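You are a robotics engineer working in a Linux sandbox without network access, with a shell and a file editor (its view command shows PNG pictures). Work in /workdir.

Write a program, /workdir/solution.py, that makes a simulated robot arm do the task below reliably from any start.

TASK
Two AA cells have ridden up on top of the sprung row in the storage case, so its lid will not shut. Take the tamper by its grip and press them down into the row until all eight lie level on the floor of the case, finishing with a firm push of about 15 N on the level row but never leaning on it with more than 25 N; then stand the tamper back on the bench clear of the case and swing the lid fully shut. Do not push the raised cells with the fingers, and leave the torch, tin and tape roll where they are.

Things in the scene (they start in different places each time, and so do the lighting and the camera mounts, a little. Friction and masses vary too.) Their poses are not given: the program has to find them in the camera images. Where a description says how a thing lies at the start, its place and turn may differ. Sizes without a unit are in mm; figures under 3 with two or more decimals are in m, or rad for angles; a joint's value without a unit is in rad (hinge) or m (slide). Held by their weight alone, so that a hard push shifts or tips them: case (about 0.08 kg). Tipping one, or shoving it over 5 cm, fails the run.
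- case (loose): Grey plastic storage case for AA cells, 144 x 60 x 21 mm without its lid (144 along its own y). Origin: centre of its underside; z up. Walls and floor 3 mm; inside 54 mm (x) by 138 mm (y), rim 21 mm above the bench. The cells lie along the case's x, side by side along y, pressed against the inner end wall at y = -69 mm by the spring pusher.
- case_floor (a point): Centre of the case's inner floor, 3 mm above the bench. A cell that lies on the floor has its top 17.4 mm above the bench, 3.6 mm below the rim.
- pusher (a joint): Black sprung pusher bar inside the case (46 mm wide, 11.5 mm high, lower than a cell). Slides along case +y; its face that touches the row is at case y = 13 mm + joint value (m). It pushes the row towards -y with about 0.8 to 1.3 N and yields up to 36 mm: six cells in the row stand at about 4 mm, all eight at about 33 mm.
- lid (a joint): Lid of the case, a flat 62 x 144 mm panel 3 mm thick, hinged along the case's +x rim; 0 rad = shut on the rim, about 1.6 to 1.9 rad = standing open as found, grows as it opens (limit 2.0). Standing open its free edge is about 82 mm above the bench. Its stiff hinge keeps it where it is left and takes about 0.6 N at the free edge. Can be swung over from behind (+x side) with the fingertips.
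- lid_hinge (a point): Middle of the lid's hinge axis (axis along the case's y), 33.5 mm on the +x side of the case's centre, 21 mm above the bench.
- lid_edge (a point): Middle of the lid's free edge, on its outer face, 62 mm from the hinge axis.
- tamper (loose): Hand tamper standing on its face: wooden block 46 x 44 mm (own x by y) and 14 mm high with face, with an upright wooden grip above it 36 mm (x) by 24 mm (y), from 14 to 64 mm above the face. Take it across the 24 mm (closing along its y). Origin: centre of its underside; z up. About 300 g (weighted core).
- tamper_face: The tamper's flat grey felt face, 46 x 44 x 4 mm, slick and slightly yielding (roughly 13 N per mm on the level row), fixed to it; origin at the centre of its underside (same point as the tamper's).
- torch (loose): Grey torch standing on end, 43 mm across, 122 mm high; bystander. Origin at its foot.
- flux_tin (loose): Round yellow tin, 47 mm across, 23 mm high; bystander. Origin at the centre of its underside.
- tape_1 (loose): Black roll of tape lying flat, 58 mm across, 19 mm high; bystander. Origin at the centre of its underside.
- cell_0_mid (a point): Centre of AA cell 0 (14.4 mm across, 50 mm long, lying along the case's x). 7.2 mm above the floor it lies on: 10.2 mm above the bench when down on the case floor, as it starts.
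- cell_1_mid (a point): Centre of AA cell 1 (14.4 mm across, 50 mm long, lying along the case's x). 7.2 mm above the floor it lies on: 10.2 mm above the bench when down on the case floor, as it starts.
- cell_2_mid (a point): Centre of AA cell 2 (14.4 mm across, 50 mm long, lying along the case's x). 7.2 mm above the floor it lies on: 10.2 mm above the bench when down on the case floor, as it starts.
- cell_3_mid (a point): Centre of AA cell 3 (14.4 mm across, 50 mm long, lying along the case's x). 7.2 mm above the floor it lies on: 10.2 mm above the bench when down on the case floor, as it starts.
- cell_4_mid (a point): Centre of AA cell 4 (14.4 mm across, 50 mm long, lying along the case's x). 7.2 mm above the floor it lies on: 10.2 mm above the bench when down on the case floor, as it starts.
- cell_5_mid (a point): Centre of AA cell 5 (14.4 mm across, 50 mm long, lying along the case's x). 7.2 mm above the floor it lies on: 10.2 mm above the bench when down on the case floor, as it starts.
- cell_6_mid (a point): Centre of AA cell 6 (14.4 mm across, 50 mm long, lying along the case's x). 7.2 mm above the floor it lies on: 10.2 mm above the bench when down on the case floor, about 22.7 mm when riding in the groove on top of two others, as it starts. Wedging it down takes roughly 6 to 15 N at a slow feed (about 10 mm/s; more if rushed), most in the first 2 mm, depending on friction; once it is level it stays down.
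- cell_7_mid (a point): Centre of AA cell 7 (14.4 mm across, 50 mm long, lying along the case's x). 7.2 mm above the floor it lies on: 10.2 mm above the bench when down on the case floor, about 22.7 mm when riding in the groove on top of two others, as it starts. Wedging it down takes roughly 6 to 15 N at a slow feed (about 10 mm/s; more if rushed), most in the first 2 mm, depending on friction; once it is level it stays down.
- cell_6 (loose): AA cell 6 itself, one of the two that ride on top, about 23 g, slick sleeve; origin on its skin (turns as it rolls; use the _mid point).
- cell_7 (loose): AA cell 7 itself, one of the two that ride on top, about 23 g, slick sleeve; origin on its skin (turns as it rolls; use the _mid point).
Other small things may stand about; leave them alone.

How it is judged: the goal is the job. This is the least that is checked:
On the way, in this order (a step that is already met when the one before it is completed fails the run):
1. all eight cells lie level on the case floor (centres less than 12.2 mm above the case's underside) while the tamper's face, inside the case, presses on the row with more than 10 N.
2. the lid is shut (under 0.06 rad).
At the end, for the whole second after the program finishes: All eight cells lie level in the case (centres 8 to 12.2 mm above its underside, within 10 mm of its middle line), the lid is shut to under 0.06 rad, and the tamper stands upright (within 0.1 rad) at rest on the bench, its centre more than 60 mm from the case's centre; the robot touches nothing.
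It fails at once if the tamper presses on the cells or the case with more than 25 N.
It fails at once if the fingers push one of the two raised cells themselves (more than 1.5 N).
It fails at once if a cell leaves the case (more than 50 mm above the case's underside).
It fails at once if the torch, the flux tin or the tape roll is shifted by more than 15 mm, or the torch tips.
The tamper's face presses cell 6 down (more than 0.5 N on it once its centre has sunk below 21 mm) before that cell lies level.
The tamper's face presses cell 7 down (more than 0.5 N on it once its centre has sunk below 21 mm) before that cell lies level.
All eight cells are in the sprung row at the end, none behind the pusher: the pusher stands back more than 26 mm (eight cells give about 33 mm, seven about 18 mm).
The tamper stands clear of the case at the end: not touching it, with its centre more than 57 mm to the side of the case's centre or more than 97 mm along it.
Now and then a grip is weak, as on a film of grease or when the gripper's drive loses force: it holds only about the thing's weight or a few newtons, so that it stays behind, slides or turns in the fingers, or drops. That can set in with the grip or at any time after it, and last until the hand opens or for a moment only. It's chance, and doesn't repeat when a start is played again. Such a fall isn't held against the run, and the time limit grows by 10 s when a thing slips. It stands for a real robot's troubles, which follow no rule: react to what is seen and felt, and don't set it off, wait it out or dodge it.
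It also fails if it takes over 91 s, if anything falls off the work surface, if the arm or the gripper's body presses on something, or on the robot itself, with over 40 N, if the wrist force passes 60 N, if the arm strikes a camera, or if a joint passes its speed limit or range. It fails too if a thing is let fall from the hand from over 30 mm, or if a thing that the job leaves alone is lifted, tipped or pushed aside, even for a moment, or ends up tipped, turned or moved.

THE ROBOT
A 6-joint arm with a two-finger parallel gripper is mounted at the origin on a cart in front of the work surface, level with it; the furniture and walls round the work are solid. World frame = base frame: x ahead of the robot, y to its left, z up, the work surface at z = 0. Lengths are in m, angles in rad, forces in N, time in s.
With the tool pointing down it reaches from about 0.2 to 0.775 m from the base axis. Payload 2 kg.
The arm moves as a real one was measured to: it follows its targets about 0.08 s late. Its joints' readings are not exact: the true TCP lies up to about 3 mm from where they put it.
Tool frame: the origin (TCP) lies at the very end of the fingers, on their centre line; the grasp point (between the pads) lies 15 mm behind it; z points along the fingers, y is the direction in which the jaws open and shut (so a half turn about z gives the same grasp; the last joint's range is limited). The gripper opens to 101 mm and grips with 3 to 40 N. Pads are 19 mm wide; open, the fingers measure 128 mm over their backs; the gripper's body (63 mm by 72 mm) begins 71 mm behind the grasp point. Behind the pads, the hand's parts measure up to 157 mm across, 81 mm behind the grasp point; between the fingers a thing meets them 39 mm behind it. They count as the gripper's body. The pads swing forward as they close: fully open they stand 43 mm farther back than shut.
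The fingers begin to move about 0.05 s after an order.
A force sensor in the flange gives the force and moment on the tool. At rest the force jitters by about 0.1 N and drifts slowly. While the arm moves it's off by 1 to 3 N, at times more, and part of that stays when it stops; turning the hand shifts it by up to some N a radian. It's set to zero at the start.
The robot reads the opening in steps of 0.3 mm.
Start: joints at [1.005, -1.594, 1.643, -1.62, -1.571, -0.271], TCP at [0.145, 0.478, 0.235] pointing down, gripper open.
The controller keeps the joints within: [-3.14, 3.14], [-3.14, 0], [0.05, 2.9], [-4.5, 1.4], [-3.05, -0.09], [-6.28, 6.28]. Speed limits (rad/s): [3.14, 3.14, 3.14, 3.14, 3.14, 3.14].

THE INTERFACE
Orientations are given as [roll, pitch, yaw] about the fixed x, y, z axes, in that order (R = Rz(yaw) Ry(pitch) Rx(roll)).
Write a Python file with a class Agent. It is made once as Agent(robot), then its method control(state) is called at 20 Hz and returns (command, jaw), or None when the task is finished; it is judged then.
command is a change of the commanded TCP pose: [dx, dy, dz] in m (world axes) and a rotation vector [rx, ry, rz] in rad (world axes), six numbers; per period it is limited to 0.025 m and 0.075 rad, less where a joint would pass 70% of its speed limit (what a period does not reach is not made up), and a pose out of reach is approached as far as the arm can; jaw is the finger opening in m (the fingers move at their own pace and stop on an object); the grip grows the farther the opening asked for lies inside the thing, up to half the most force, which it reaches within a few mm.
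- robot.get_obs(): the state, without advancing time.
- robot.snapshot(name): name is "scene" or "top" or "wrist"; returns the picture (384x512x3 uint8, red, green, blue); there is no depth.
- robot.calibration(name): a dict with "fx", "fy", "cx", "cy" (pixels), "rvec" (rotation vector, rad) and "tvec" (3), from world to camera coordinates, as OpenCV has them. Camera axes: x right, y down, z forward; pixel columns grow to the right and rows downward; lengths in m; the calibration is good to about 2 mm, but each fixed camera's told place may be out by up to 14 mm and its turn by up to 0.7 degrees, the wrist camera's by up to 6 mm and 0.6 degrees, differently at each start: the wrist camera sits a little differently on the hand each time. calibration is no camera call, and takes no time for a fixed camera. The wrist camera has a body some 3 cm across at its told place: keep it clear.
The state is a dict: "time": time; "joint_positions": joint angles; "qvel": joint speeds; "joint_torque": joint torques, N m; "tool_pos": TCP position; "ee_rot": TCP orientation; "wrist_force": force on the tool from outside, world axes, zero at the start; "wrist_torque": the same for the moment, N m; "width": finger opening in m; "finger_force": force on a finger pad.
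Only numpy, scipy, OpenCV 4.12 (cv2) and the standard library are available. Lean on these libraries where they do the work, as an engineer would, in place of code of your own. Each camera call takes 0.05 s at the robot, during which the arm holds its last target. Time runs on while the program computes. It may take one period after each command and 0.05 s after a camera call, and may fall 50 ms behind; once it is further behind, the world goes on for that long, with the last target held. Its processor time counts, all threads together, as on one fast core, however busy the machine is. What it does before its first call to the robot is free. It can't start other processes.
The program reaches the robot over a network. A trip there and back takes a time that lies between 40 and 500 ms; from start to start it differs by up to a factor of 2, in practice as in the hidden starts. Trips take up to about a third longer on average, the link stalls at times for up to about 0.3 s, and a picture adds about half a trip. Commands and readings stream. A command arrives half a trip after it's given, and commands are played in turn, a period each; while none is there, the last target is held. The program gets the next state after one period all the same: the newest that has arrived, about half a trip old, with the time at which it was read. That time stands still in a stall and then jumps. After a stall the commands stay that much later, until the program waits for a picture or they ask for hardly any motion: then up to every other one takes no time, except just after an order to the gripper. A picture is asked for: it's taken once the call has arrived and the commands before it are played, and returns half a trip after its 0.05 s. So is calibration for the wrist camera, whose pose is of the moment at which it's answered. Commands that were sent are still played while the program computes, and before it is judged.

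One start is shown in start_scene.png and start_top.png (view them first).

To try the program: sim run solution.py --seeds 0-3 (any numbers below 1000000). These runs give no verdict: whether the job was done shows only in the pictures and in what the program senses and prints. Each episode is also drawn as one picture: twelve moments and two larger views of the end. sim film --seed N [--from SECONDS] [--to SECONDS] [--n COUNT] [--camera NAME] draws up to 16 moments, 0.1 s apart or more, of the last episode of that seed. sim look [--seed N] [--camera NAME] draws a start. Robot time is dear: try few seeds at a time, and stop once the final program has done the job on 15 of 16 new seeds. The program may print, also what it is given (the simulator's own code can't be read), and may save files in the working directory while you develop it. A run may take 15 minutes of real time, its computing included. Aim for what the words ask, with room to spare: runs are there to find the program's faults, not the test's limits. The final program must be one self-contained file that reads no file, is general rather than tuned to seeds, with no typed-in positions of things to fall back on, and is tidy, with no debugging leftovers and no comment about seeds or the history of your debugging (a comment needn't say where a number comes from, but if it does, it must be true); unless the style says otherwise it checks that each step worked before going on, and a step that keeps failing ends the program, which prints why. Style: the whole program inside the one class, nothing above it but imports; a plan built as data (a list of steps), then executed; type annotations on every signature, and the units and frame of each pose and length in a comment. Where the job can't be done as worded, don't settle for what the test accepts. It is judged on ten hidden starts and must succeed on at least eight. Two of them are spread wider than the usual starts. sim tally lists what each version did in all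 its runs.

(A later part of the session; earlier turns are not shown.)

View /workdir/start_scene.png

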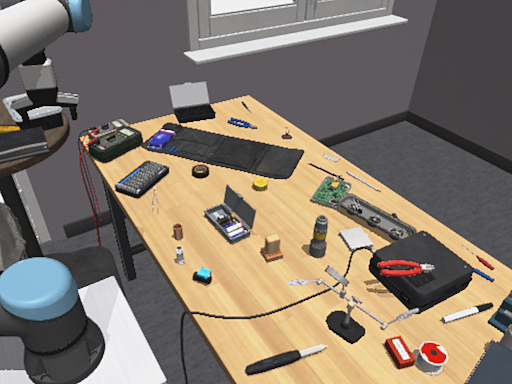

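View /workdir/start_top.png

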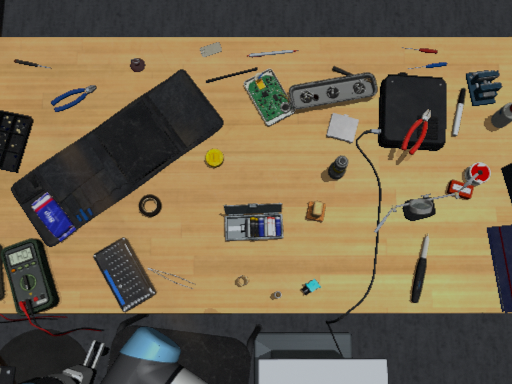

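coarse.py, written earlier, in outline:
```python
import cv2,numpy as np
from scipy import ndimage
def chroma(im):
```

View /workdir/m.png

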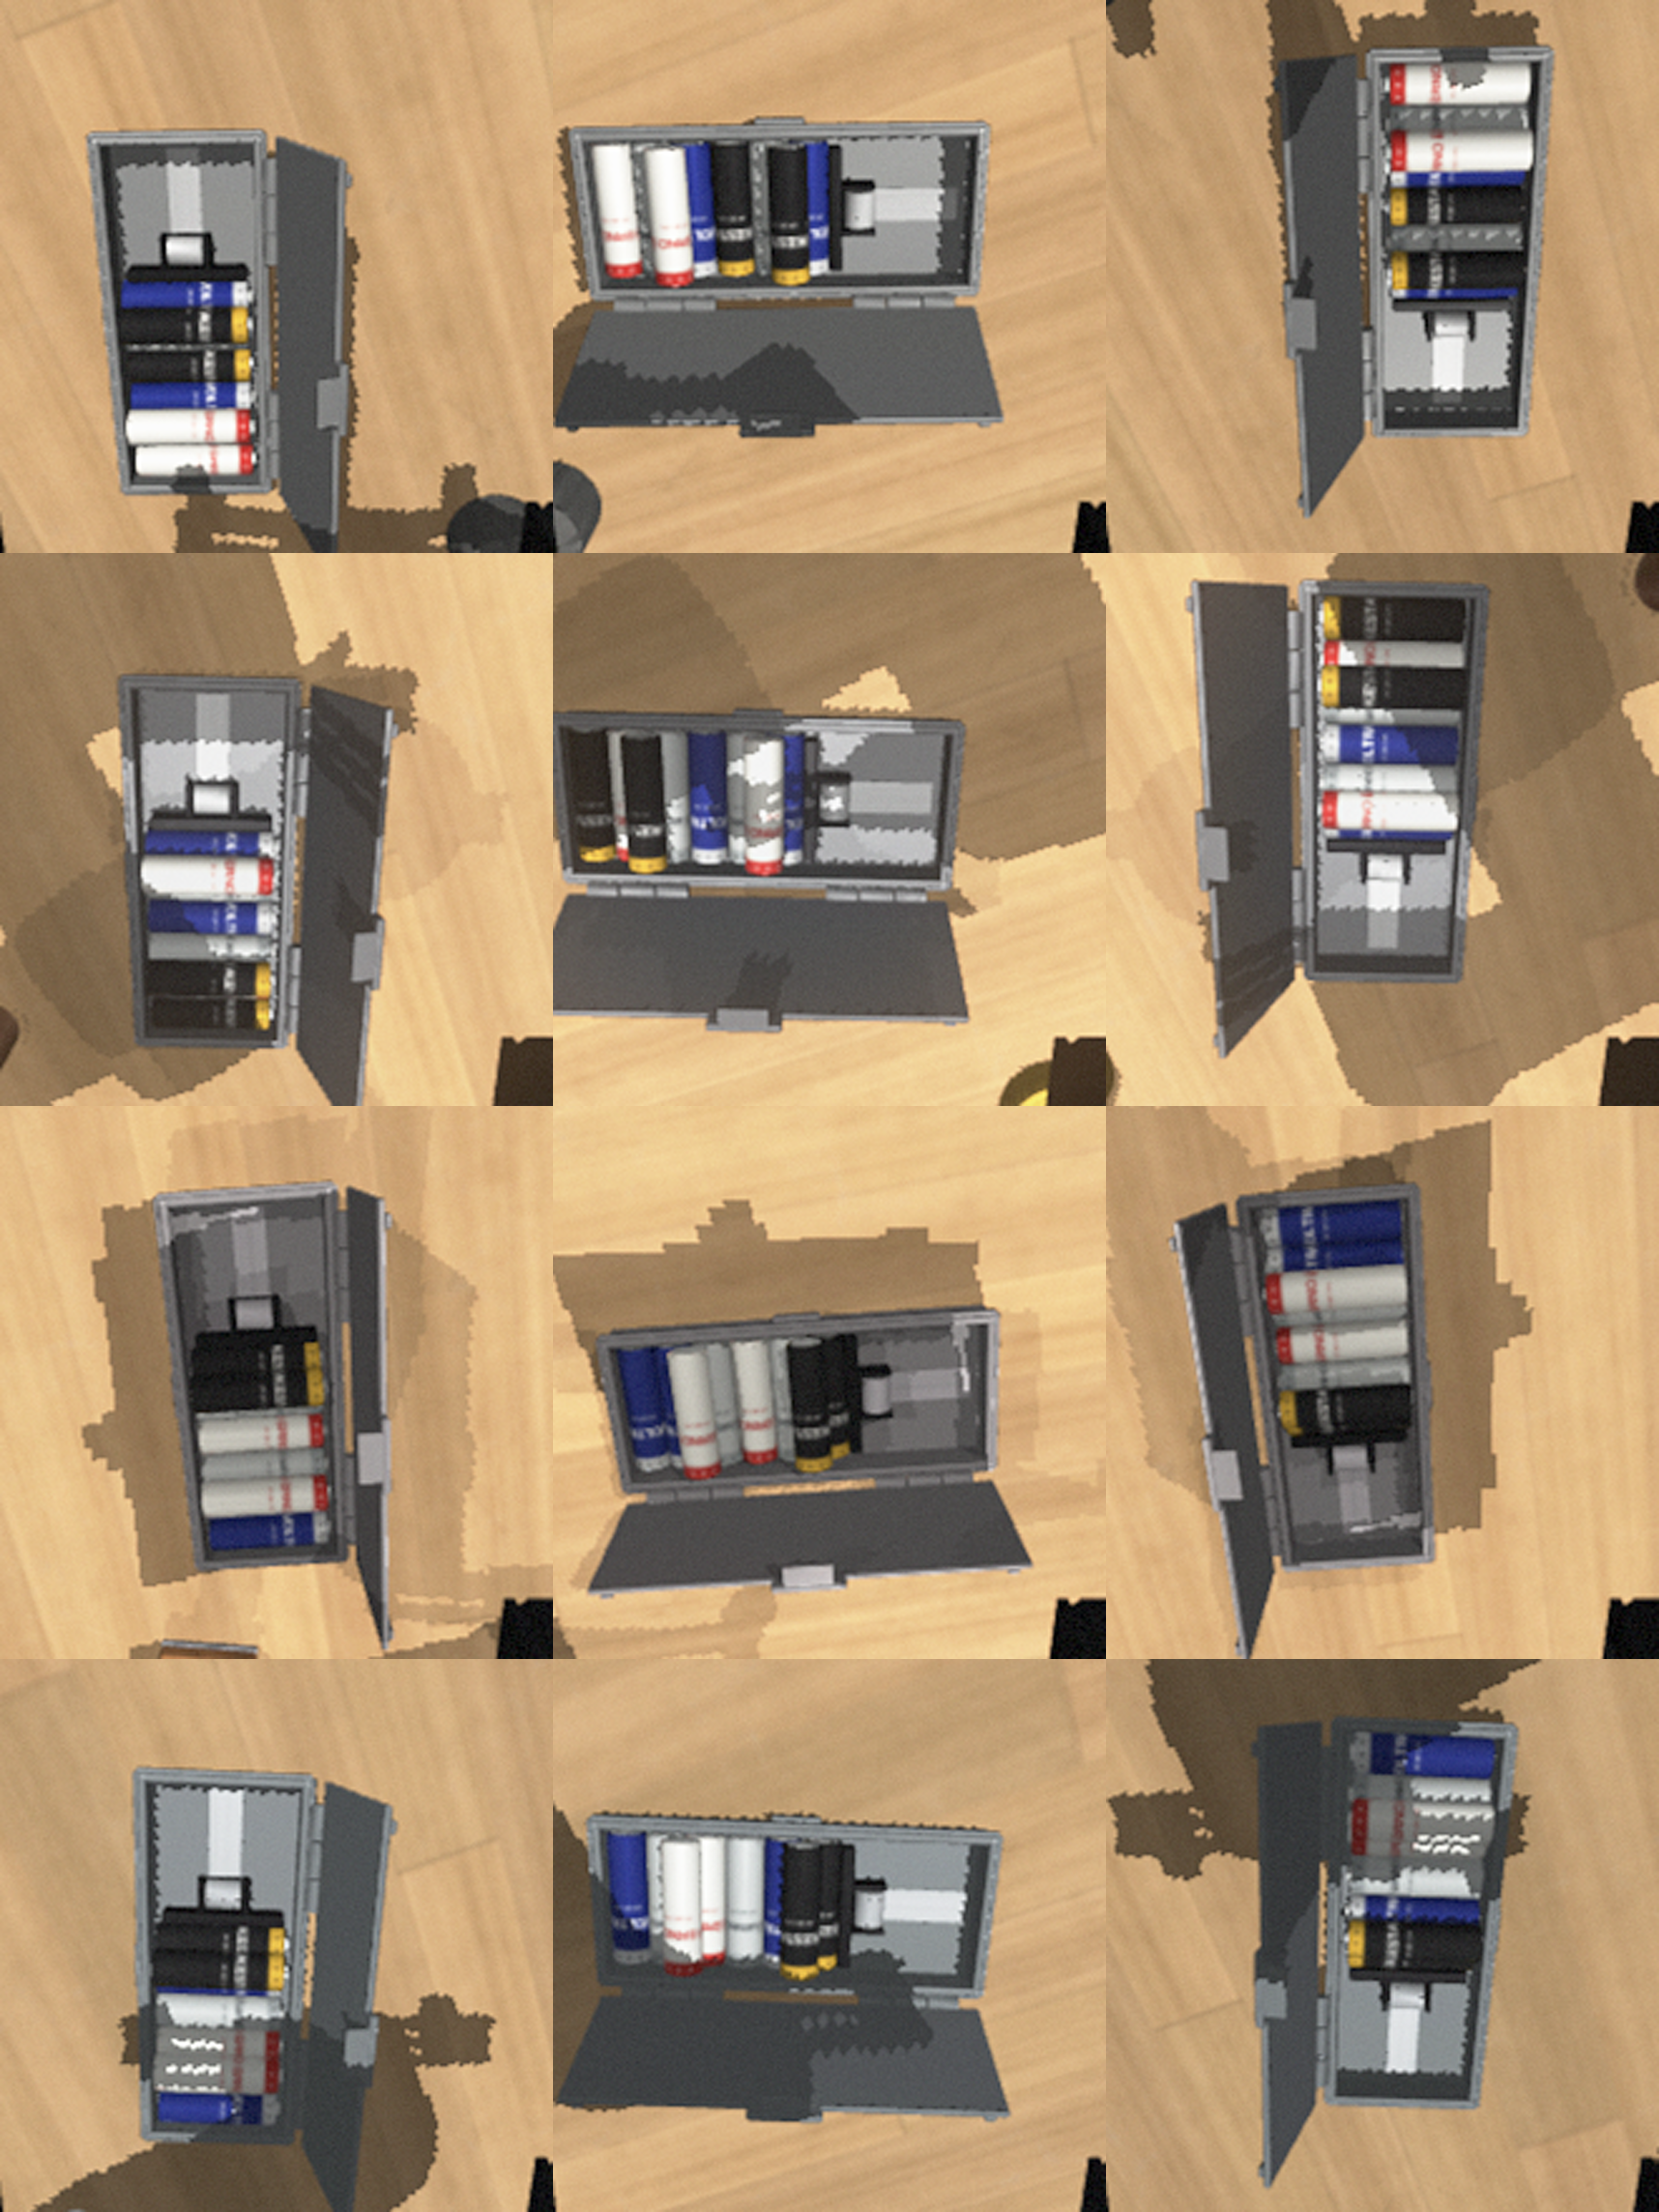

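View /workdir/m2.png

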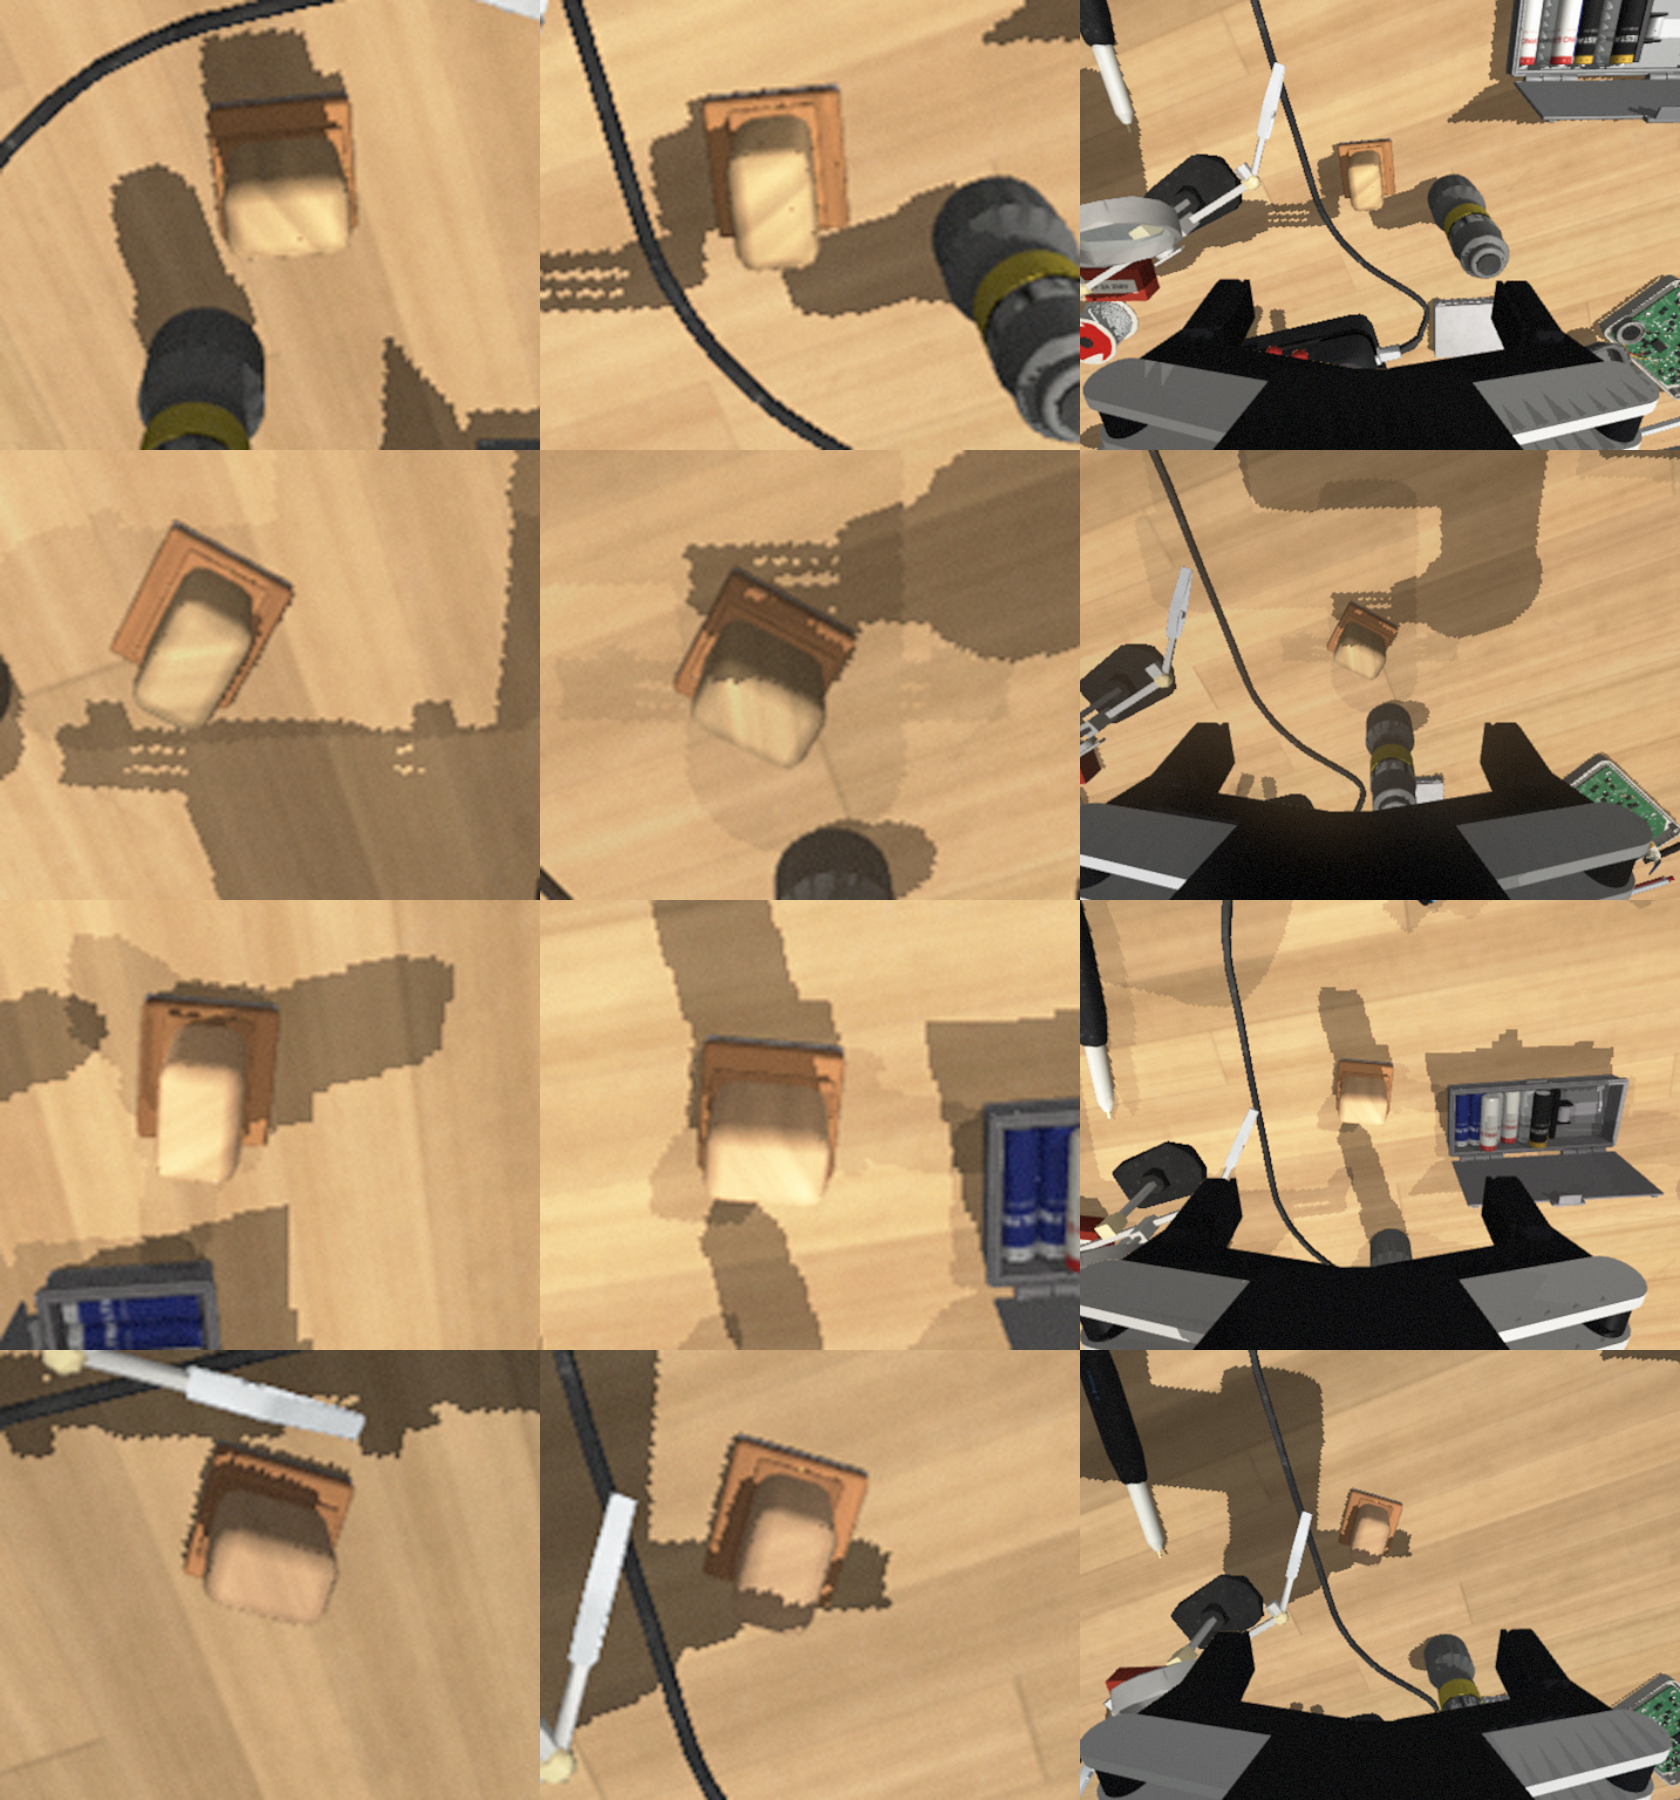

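```bash
cd /workdir; cat > solution.py <<'E'
"""Press two raised AA cells into their row with the tamper, stand it aside and shut the lid."""
from __future__ import annotations

import itertools
from collections.abc import Callable, Generator
from typing import Any, NamedTuple

import cv2
import numpy as np
from scipy.optimize import least_squares
from scipy.spatial.transform import Rotation
from scipy.special import expit


class Agent:
    """Lengths are in m, angles in rad, forces in N, times in s. A pose is a 4x4 matrix."""

    class View(NamedTuple):
        """One wrist picture."""
        tool: np.ndarray    # tool pose when it was taken (world frame, m)
        colour: np.ndarray  # per pixel: log R/G and log G/B less the bench's, and log brightness

    class Fault(Exception):
        """A step's check has failed."""

    # Boxes as (low corner, high corner), m, each in its own thing's frame.
    TRAY = ((-0.030, -0.072, 0.0), (0.030, 0.072, 0.021))
    LID = ((-0.0635, -0.072, 0.0), (-0.002, 0.072, 0.003))  # hinge frame, lid shut
    BLOCK = ((-0.023, -0.022, 0.004), (0.023, 0.022, 0.013))
    GRIP = ((-0.017, -0.012, 0.014), (0.017, 0.012, 0.063))
    # Case frame, m.
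    HINGE = (0.0335, 0.0, 0.021)
    END_WALL_Y = -0.069
    CELL = 0.0144       # diameter
    LEVEL_Z = 0.0102    # centre of a cell on the floor
    RAISED_Z = 0.0227   # centre of a cell in a groove

    # ---------------------------------------------------------------- geometry

    @staticmethod
    def pose(position: Any, rotvec: Any = (0.0, 0.0, 0.0)) -> np.ndarray:
        """Pose from a position (m) and a rotation vector (rad), both in the parent frame."""
        matrix = np.eye(4)
        matrix[:3, :3] = cv2.Rodrigues(np.array(rotvec, float))[0]
        matrix[:3, 3] = position
        return matrix

    def on_bench(self, place: np.ndarray) -> np.ndarray:
        """World pose of a thing standing at place = (x m, y m, yaw rad, ...)."""
        return self.pose((place[0], place[1], 0.0), (0.0, 0.0, place[2]))

    @staticmethod
    def apply(pose: np.ndarray, points: Any) -> np.ndarray:
        """Points (m) of the pose's own frame, in its parent frame."""
        return np.asarray(points) @ pose[:3, :3].T + pose[:3, 3]

    @staticmethod
    def project(lens: dict, points: np.ndarray) -> np.ndarray:
        """Pixels (column, row) of points given in the camera frame (m)."""
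        return points[..., :2] / points[..., 2:] * (lens["fx"], lens["fy"]) + (lens["cx"], lens["cy"])

    def eye(self, view: View, mount: np.ndarray) -> np.ndarray:
        """World pose of the wrist camera; mount corrects its told pose (camera frame, m and rad)."""
        return view.tool @ self.told_mount @ self.pose(mount[:3], mount[3:])

    # ------------------------------------------------------------------ vision

    @staticmethod
    def colours(image: np.ndarray) -> np.ndarray:
        """Log colour ratios relative to the bench, which shadows hardly change, and log brightness."""
        logs = np.log(cv2.GaussianBlur(image.astype(np.float32), (0, 0), 0.6) + 6)
        ratios = logs[..., :2] - logs[..., 1:]
        wood = (ratios.sum(2) > 0.4) & (image[..., 0] < 250)
        return np.dstack([ratios - np.median(ratios[wood], axis=0), logs[..., 1]])

    @staticmethod
    def greyness(colour: np.ndarray) -> np.ndarray:
        """1 on grey things such as the case, 0 on the bench."""
        return np.clip((-colour[..., 1] - 0.07) / 0.2, 0, 1)

    @staticmethod
    def redness(colour: np.ndarray) -> np.ndarray:
        """1 on the tamper's block, 0 on the bench, on the grip and on bright red or yellow things."""
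        red, yellow = colour[..., 0], colour[..., 1]
        return np.clip((red + yellow - 0.06) / 0.12, 0, 1) * (red < 0.4) * (yellow < 0.45) * (red > 0)

    def outside(self, box: tuple, pose: np.ndarray, pixels: np.ndarray) -> np.ndarray:
        """How many pixels each pixel lies outside the outline of a box posed in the camera frame."""
        corners = self.project(self.lens, self.apply(pose, list(itertools.product(*zip(*box)))))
        hull = corners[cv2.convexHull(corners.astype(np.float32), returnPoints=False)[:, 0]]
        normals = (np.roll(hull, -1, axis=0) - hull)[:, ::-1] * (1, -1)
        normals /= np.linalg.norm(normals, axis=1, keepdims=True)
        return (normals @ pixels.T - (normals * hull).sum(1, keepdims=True)).max(0)

    def case_outline(self, eye: np.ndarray, case: np.ndarray, pixels: np.ndarray) -> np.ndarray:
        """Pixels outside the case, given as (x m, y m, yaw rad, lid rad) in the world frame."""
        tray = np.linalg.solve(eye, self.on_bench(case))
        lid = tray @ self.pose(self.HINGE, (0.0, case[3], 0.0))
        return np.minimum(self.outside(self.TRAY, tray, pixels), self.outside(self.LID, lid, pixels))

    def block_outline(self, eye: np.ndarray, tamper: np.ndarray, pixels: np.ndarray) -> np.ndarray:
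        """Pixels outside the part of the tamper's block that its grip leaves in view (world pose)."""
        seen = np.linalg.solve(eye, tamper)
        return np.maximum(self.outside(self.BLOCK, seen, pixels), -self.outside(self.GRIP, seen, pixels))

    @staticmethod
    def fit(masks: list[np.ndarray], outline: Callable, start: np.ndarray, spread: np.ndarray,
            blurs: tuple[float, ...]) -> tuple[np.ndarray, float]:
        """Fit outline(parameters, mask index, pixels) to masks, from coarse to fine blur (pixels).

        The parameters are held near start by a prior as wide as spread. Returns them and the
        misfit: the share of the pixels along the outline that lie on its wrong side.
        """
        rows, columns = masks[0].shape
        grid = np.mgrid[0:columns:4, 0:rows:4].reshape(2, -1).T
        block = np.mgrid[0:4, 0:4].reshape(2, -1).T
        shift = np.zeros(len(start))
        for blur in blurs:
            samples = []
            for index, mask in enumerate(masks):
                pixels = grid[abs(outline(start + shift * spread, index, grid + 1.5)) < 2.5 * blur + 2.5]
                if blur < 3:
                    pixels = (pixels[:, None] + block[[0, 2, 5, 7, 8, 10, 13, 15]]).reshape(-1, 2)
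                soft = cv2.GaussianBlur(mask, (0, 0), blur)
                samples.append((pixels.astype(float), soft[pixels[:, 1], pixels[:, 0]]))

            def residuals(trial: np.ndarray) -> np.ndarray:
                return np.concatenate([expit(-outline(start + trial * spread, index, pixels) * 1.5 / blur) - seen
                                       for index, (pixels, seen) in enumerate(samples)] + [0.3 * trial])

            result = least_squares(residuals, shift, loss="soft_l1", f_scale=0.25, max_nfev=10, ftol=2e-3)
            shift = result.x
        wrong = abs(result.fun[:-len(start)]) > 0.5
        return start + shift * spread, float(wrong.mean()) if len(wrong) > 100 else 1.0

    def fit_case(self, views: list[View], start: np.ndarray, blurs: tuple[float, ...],
                 calibrate: bool = False) -> tuple[np.ndarray, float]:
        """The case as (x m, y m, yaw rad, lid rad), world frame, and the misfit.

        With calibrate, the views must be from several sides: the camera's mount is fitted too.
        """
        def outline(values: np.ndarray, index: int, pixels: np.ndarray) -> np.ndarray:
            return self.case_outline(self.eye(views[index], values[4:] if calibrate else self.mount), values, pixels)

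        spread = [0.03, 0.03, 0.3, 0.3]
        if calibrate:
            start, spread = np.r_[start, self.mount], spread + [0.002] * 3 + [0.003] * 3
        values, misfit = self.fit([self.greyness(view.colour) for view in views], outline,
                                  start, np.array(spread), blurs)
        if calibrate:
            self.mount = values[4:]
        return values[:4], misfit

    def fit_tamper(self, views: list[View], start: np.ndarray, blurs: tuple[float, ...]) -> tuple[np.ndarray, float]:
        """The standing tamper as (x m, y m, yaw rad), world frame, and the misfit."""
        eyes = [self.eye(view, self.mount) for view in views]
        return self.fit([self.redness(view.colour) for view in views],
                        lambda place, index, pixels: self.block_outline(eyes[index], self.on_bench(place), pixels),
                        start, np.array([0.02, 0.02, 0.5]), blurs)

    def spot_tamper(self, view: View, near: np.ndarray) -> tuple[np.ndarray, float]:
        """Search a view for the tamper around near (world x, y, m); returns as fit_tamper does."""
        offsets = np.arange(-0.09, 0.09, 0.002)
        ground = np.dstack(np.meshgrid(near[0] + offsets, near[1] + offsets, [0.01], indexing="ij"))
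        pixels = self.project(self.lens, self.apply(np.linalg.inv(self.eye(view, self.mount)), ground))
        red = cv2.remap(self.redness(view.colour), pixels.astype(np.float32), None, cv2.INTER_LINEAR)
        score = cv2.GaussianBlur(cv2.blur(red, (25, 25)), (0, 0), 3)
        centre = ground[np.unravel_index(score.argmax(), score.shape)][:2]
        rough = [self.fit_tamper([view], np.r_[centre, yaw], (4, 1.5)) for yaw in np.arange(4) * np.pi / 4]
        return min(rough, key=lambda result: result[1])

    def raised_cells(self, views: list[View]) -> list[float]:
        """Case-frame y (m) of the cells that ride on the row.

        Each possible layout is ray-cast into the views; the right one leaves the least
        spread of colour within each cell.
        """
        x, y = (a.ravel() for a in np.meshgrid(np.arange(-0.02, 0.0265, 0.0015), np.arange(-0.066, 0.05, 0.001)))
        targets = np.c_[x, y, np.full(x.shape, 0.021)]
        origins, colours = [], []
        for view in views:
            eye = np.linalg.solve(self.on_bench(self.case), self.eye(view, self.mount))
            pixels = self.project(self.lens, self.apply(np.linalg.inv(eye), targets)).astype(np.float32)
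            colours.append(cv2.remap(view.colour, pixels[None], None, cv2.INTER_LINEAR)[0] * (1, 1, 0.4))
            origins.append(np.tile(eye[:3, 3], (len(x), 1)))
        origins, colours = np.vstack(origins), np.vstack(colours)
        rays = np.tile(targets, (len(views), 1)) - origins
        rays /= np.linalg.norm(rays[:, 1:], axis=1, keepdims=True)

        def distance(centre_y: float, centre_z: float, radius: float) -> np.ndarray:
            offset = (centre_y, centre_z) - origins[:, 1:]
            along = (offset * rays[:, 1:]).sum(1)
            chord = radius ** 2 - (offset ** 2).sum(1) + along ** 2
            return np.where(chord > 0, along - np.sqrt(abs(chord)), np.inf)

        floor = (0.003 - origins[:, 2]) / rays[:, 2]
        level = [distance(self.END_WALL_Y + (k + 0.5) * self.CELL, self.LEVEL_Z, self.CELL / 2) for k in range(8)]
        grooves = [self.END_WALL_Y + k * self.CELL for k in range(1, 7)]
        riding = [distance(groove, self.RAISED_Z, self.CELL / 2) for groove in grooves]
        spreads = {}
        for count in (6, 7, 8):
            pusher = distance(self.END_WALL_Y + count * self.CELL + 0.003, 0.011, 0.004)
            for layout in itertools.combinations(range(count - 1), 8 - count):
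                hits = np.array([floor, pusher] + level[:count] + [riding[k] for k in layout])
                strip = np.clip((origins[:, 0] + hits.min(0) * rays[:, 0] + 0.03) // 0.004, 0, 15).astype(int)
                patch = hits.argmin(0) * 16 + strip
                means = np.array([np.bincount(patch, c) for c in colours.T]) / np.maximum(np.bincount(patch), 1)
                spreads[layout] = np.linalg.norm(colours - means.T[patch], axis=1).mean()
        self.dbg = sorted((round(float(v), 3), k) for k, v in spreads.items())[:3]
        return [grooves[k] for k in min(spreads, key=spreads.get)]
E
cat > t1.py <<'E'
import pickle,cv2,numpy as np,glob,time
cv2.setNumThreads(1)
from solution import Agent
from coarse import coarse
from scipy.spatial.transform import Rotation as R
np.set_printoptions(precision=4,suppress=True,linewidth=200)
def tool(o):
    T=np.eye(4);T[:3,:3]=R.from_euler('xyz',o['ee_rot']).as_matrix();T[:3,3]=o['tool_pos'];return T
G=np.mgrid[0:512*3,0:384*3].reshape(2,-1).T/3-1/3
def ov(im,f):
    d=f(G).reshape(512*3,384*3).T
    o=cv2.resize(im[...,::-1],None,fx=3,fy=3,interpolation=cv2.INTER_CUBIC); o[abs(d)<0.2]=(0,255,0); return o
rows=[];rows2=[]
for f in sorted(glob.glob('d/p6*.pkl')):
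    L=pickle.load(open(f,'rb')); A=Agent.__new__(Agent)
    case,tam,tor,_=coarse(L[0][1],L[0][2])
    A.lens=L[2][2]; A.told_mount=np.linalg.inv(A.pose(A.lens['tvec'],A.lens['rvec'])@tool(L[2][3])); A.mount=np.zeros(6)
    V=[A.View(tool(l[3]),A.colours(l[1])) for l in L[2:]]
    t=time.time()
    for d in (np.pi,0):
        c,m=A.fit_case(V[:1],np.r_[case[:2],case[2]+d,1.75],(10,4,1.5)); print('one',c,m,time.time()-t)
    t=time.time();c,m=A.fit_case(V[:3],c,(4,2,1),True); print('all',c,m,A.mount,time.time()-t); A.case=c
    for v in V[:3]: print('   ',*A.fit_case([v],c,(1,)))
    t=time.time();print(A.raised_cells(V[:3]),A.dbg,time.time()-t);print(A.raised_cells(V[1:2]),A.dbg)
    for v in V[3:]:
        t=time.time();p,m=A.spot_tamper(v,tam);print('tam',p,m,time.time()-t,*A.fit_tamper([v],p,(1,)))
    p,m=A.fit_tamper(V[3:],p,(2,1));print(p,m)
    rows.append(np.hstack([ov(L[2+i][1],lambda g:A.case_outline(A.eye(V[i],A.mount),c,g))[120:780,420:1080] for i in range(3)]))
    rows2.append(np.hstack([ov(L[2+i][1],lambda g:A.block_outline(A.eye(V[i],A.mount),A.on_bench(p),g))[300:660,560:960] for i in (3,4)]+[ov(np.dstack([A.redness(V[i].colour)*255]*3).astype(np.uint8),lambda g:A.block_outline(A.eye(V[i],A.mount),A.on_bench(p),g))[300:660,560:960] for i in (3,4)]))
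cv2.imwrite('m.png',np.vstack(rows[1:]));cv2.imwrite('m2.png',np.vstack(rows2))
E
OMP_NUM_THREADS=1 python3 t1.py
```

View /workdir/m.png

View /workdir/m2.png

```text
one [0.5413 0.0832 2.8039 1.7547] 0.18104243542435425 0.09691643714904785
one [ 0.5118  0.0933 -0.3301  1.885 ] 0.060167910447761194 0.24290752410888672
all [ 0.5128  0.0972 -0.336   1.8488] 0.07637918994413408 [ 0.0007 -0.0053  0.0041 -0.0023 -0.0092 -0.0013] 0.622767448425293
    [ 0.5123  0.0973 -0.3303  1.8631] 0.06733021077283373
    [ 0.5131  0.0973 -0.3375  1.8252] 0.08621495327102804
    [ 0.5128  0.0972 -0.3399  1.85  ] 0.08272821576763485
[-0.04020000000000001, 0.002999999999999989] [(0.125, (1, 4)), (0.158, (2, 4)), (0.167, (1, 3))] 0.0751798152923584
[-0.04020000000000001, 0.002999999999999989] [(0.113, (1, 4)), (0.142, (2, 4)), (0.15, (0, 4))]
tam [ 0.5525 -0.1062 -0.2637] 0.003654970760233918 0.2991673946380615 [ 0.5525 -0.1062 -0.2636] 0.00946969696969697
tam [ 0.5531 -0.1078 -0.2676] 0.005028735632183908 0.25964879989624023 [ 0.5531 -0.1078 -0.2688] 0.021258503401360544
[ 0.5526 -0.1072 -0.2687] 0.018173758865248225
one [0.4869 0.2235 2.7612 1.9002] 0.19925512104283055 0.09688854217529297
one [ 0.4527  0.2368 -0.369   1.9192] 0.10389908256880734 0.1624760627746582
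all [ 0.4604  0.2342 -0.3693  1.8444] 0.09201869806094183 [ 0.0054 -0.0017  0.0091  0.0021  0.0007 -0.0001] 0.468080997467041
    [ 0.4599  0.2344 -0.365   1.8576] 0.08719646799116998
    [ 0.4609  0.2343 -0.3694  1.8201] 0.0924899193548387
    [ 0.4602  0.234  -0.3739  1.8497] 0.10559475806451613
[-0.04020000000000001, 0.002999999999999989] [(0.105, (1, 4)), (0.136, (0, 4)), (0.14, (2, 4))] 0.040463924407958984
[-0.04020000000000001, 0.002999999999999989] [(0.094, (1, 4)), (0.12, (0, 4)), (0.122, (2, 4))]
tam [ 0.556  -0.0462  0.7284] 0.0078125 0.14751100540161133 [ 0.5561 -0.0463  0.7312] 0.016339869281045753
tam [ 0.5559 -0.0482  0.7194] 0.004838709677419355 0.16234850883483887 [ 0.5559 -0.0483  0.7251] 0.010912698412698412
[ 0.5558 -0.0472  0.7174] 0.02152014652014652
one [0.5353 0.0857 3.0315 1.6454] 0.12979890310786105 0.07262682914733887
one [ 0.5159  0.0875 -0.1051  1.6442] 0.07015539305301645 0.14142918586730957
all [ 0.5221  0.0876 -0.1064  1.5915] 0.07093108504398828 [ 0.0019 -0.0039  0.0067 -0.004   0.009   0.0008] 0.39171361923217773
    [ 0.5218  0.0878 -0.1019  1.5995] 0.059468822170900694
    [ 0.5225  0.0876 -0.1067  1.574 ] 0.07620041753653445
    [ 0.5217  0.0875 -0.1111  1.6003] 0.06959606986899564
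[-0.04020000000000001, 0.002999999999999989] [(0.094, (1, 4)), (0.108, (0, 4)), (0.108, (1, 3))] 0.04064035415649414
[-0.04020000000000001, 0.002999999999999989] [(0.088, (1, 4)), (0.093, (0, 4)), (0.1, (1, 3))]
tam [ 0.4717 -0.0513  1.3089] 0.006355932203389831 0.15325260162353516 [ 0.4717 -0.0512  1.3096] 0.02138157894736842
tam [ 0.4728 -0.0529  1.3085] 0.007165605095541401 0.14698100090026855 [ 0.4728 -0.0529  1.3091] 0.0126953125
[ 0.4719 -0.0523  1.3021] 0.023851590106007067
one [0.4427 0.1914 2.7485 1.8174] 0.18363636363636363 0.07492876052856445
one [ 0.414   0.2031 -0.387   1.8141] 0.09577922077922078 0.14189577102661133
all [ 0.4163  0.2054 -0.389   1.7477] 0.0760409315455187 [-0.0025 -0.0045  0.0069  0.0002  0.0057  0.0015] 0.3343517780303955
    [ 0.4159  0.2055 -0.384   1.759 ] 0.0713894967177243
    [ 0.4166  0.2054 -0.3895  1.7279] 0.08111439842209073
    [ 0.4162  0.2053 -0.3929  1.7512] 0.07445652173913044
[-0.04020000000000001, 0.002999999999999989] [(0.115, (1, 4)), (0.126, (2, 4)), (0.133, (4,))] 0.04008054733276367
[-0.04020000000000001, 0.002999999999999989] [(0.093, (1, 4)), (0.105, (2, 4)), (0.107, (4,))]
tam [ 0.4937 -0.0966  2.508 ] 0.0007575757575757576 0.15418314933776855 [ 0.4938 -0.0966  2.5105] 0.007518796992481203
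tam [ 0.4936 -0.0986 -0.6295] 0.010714285714285714 0.1519012451171875 [ 0.4936 -0.0986 -0.6275] 0.017269736842105265
[ 0.4934 -0.0979 -0.6246] 0.03653169014084507
```

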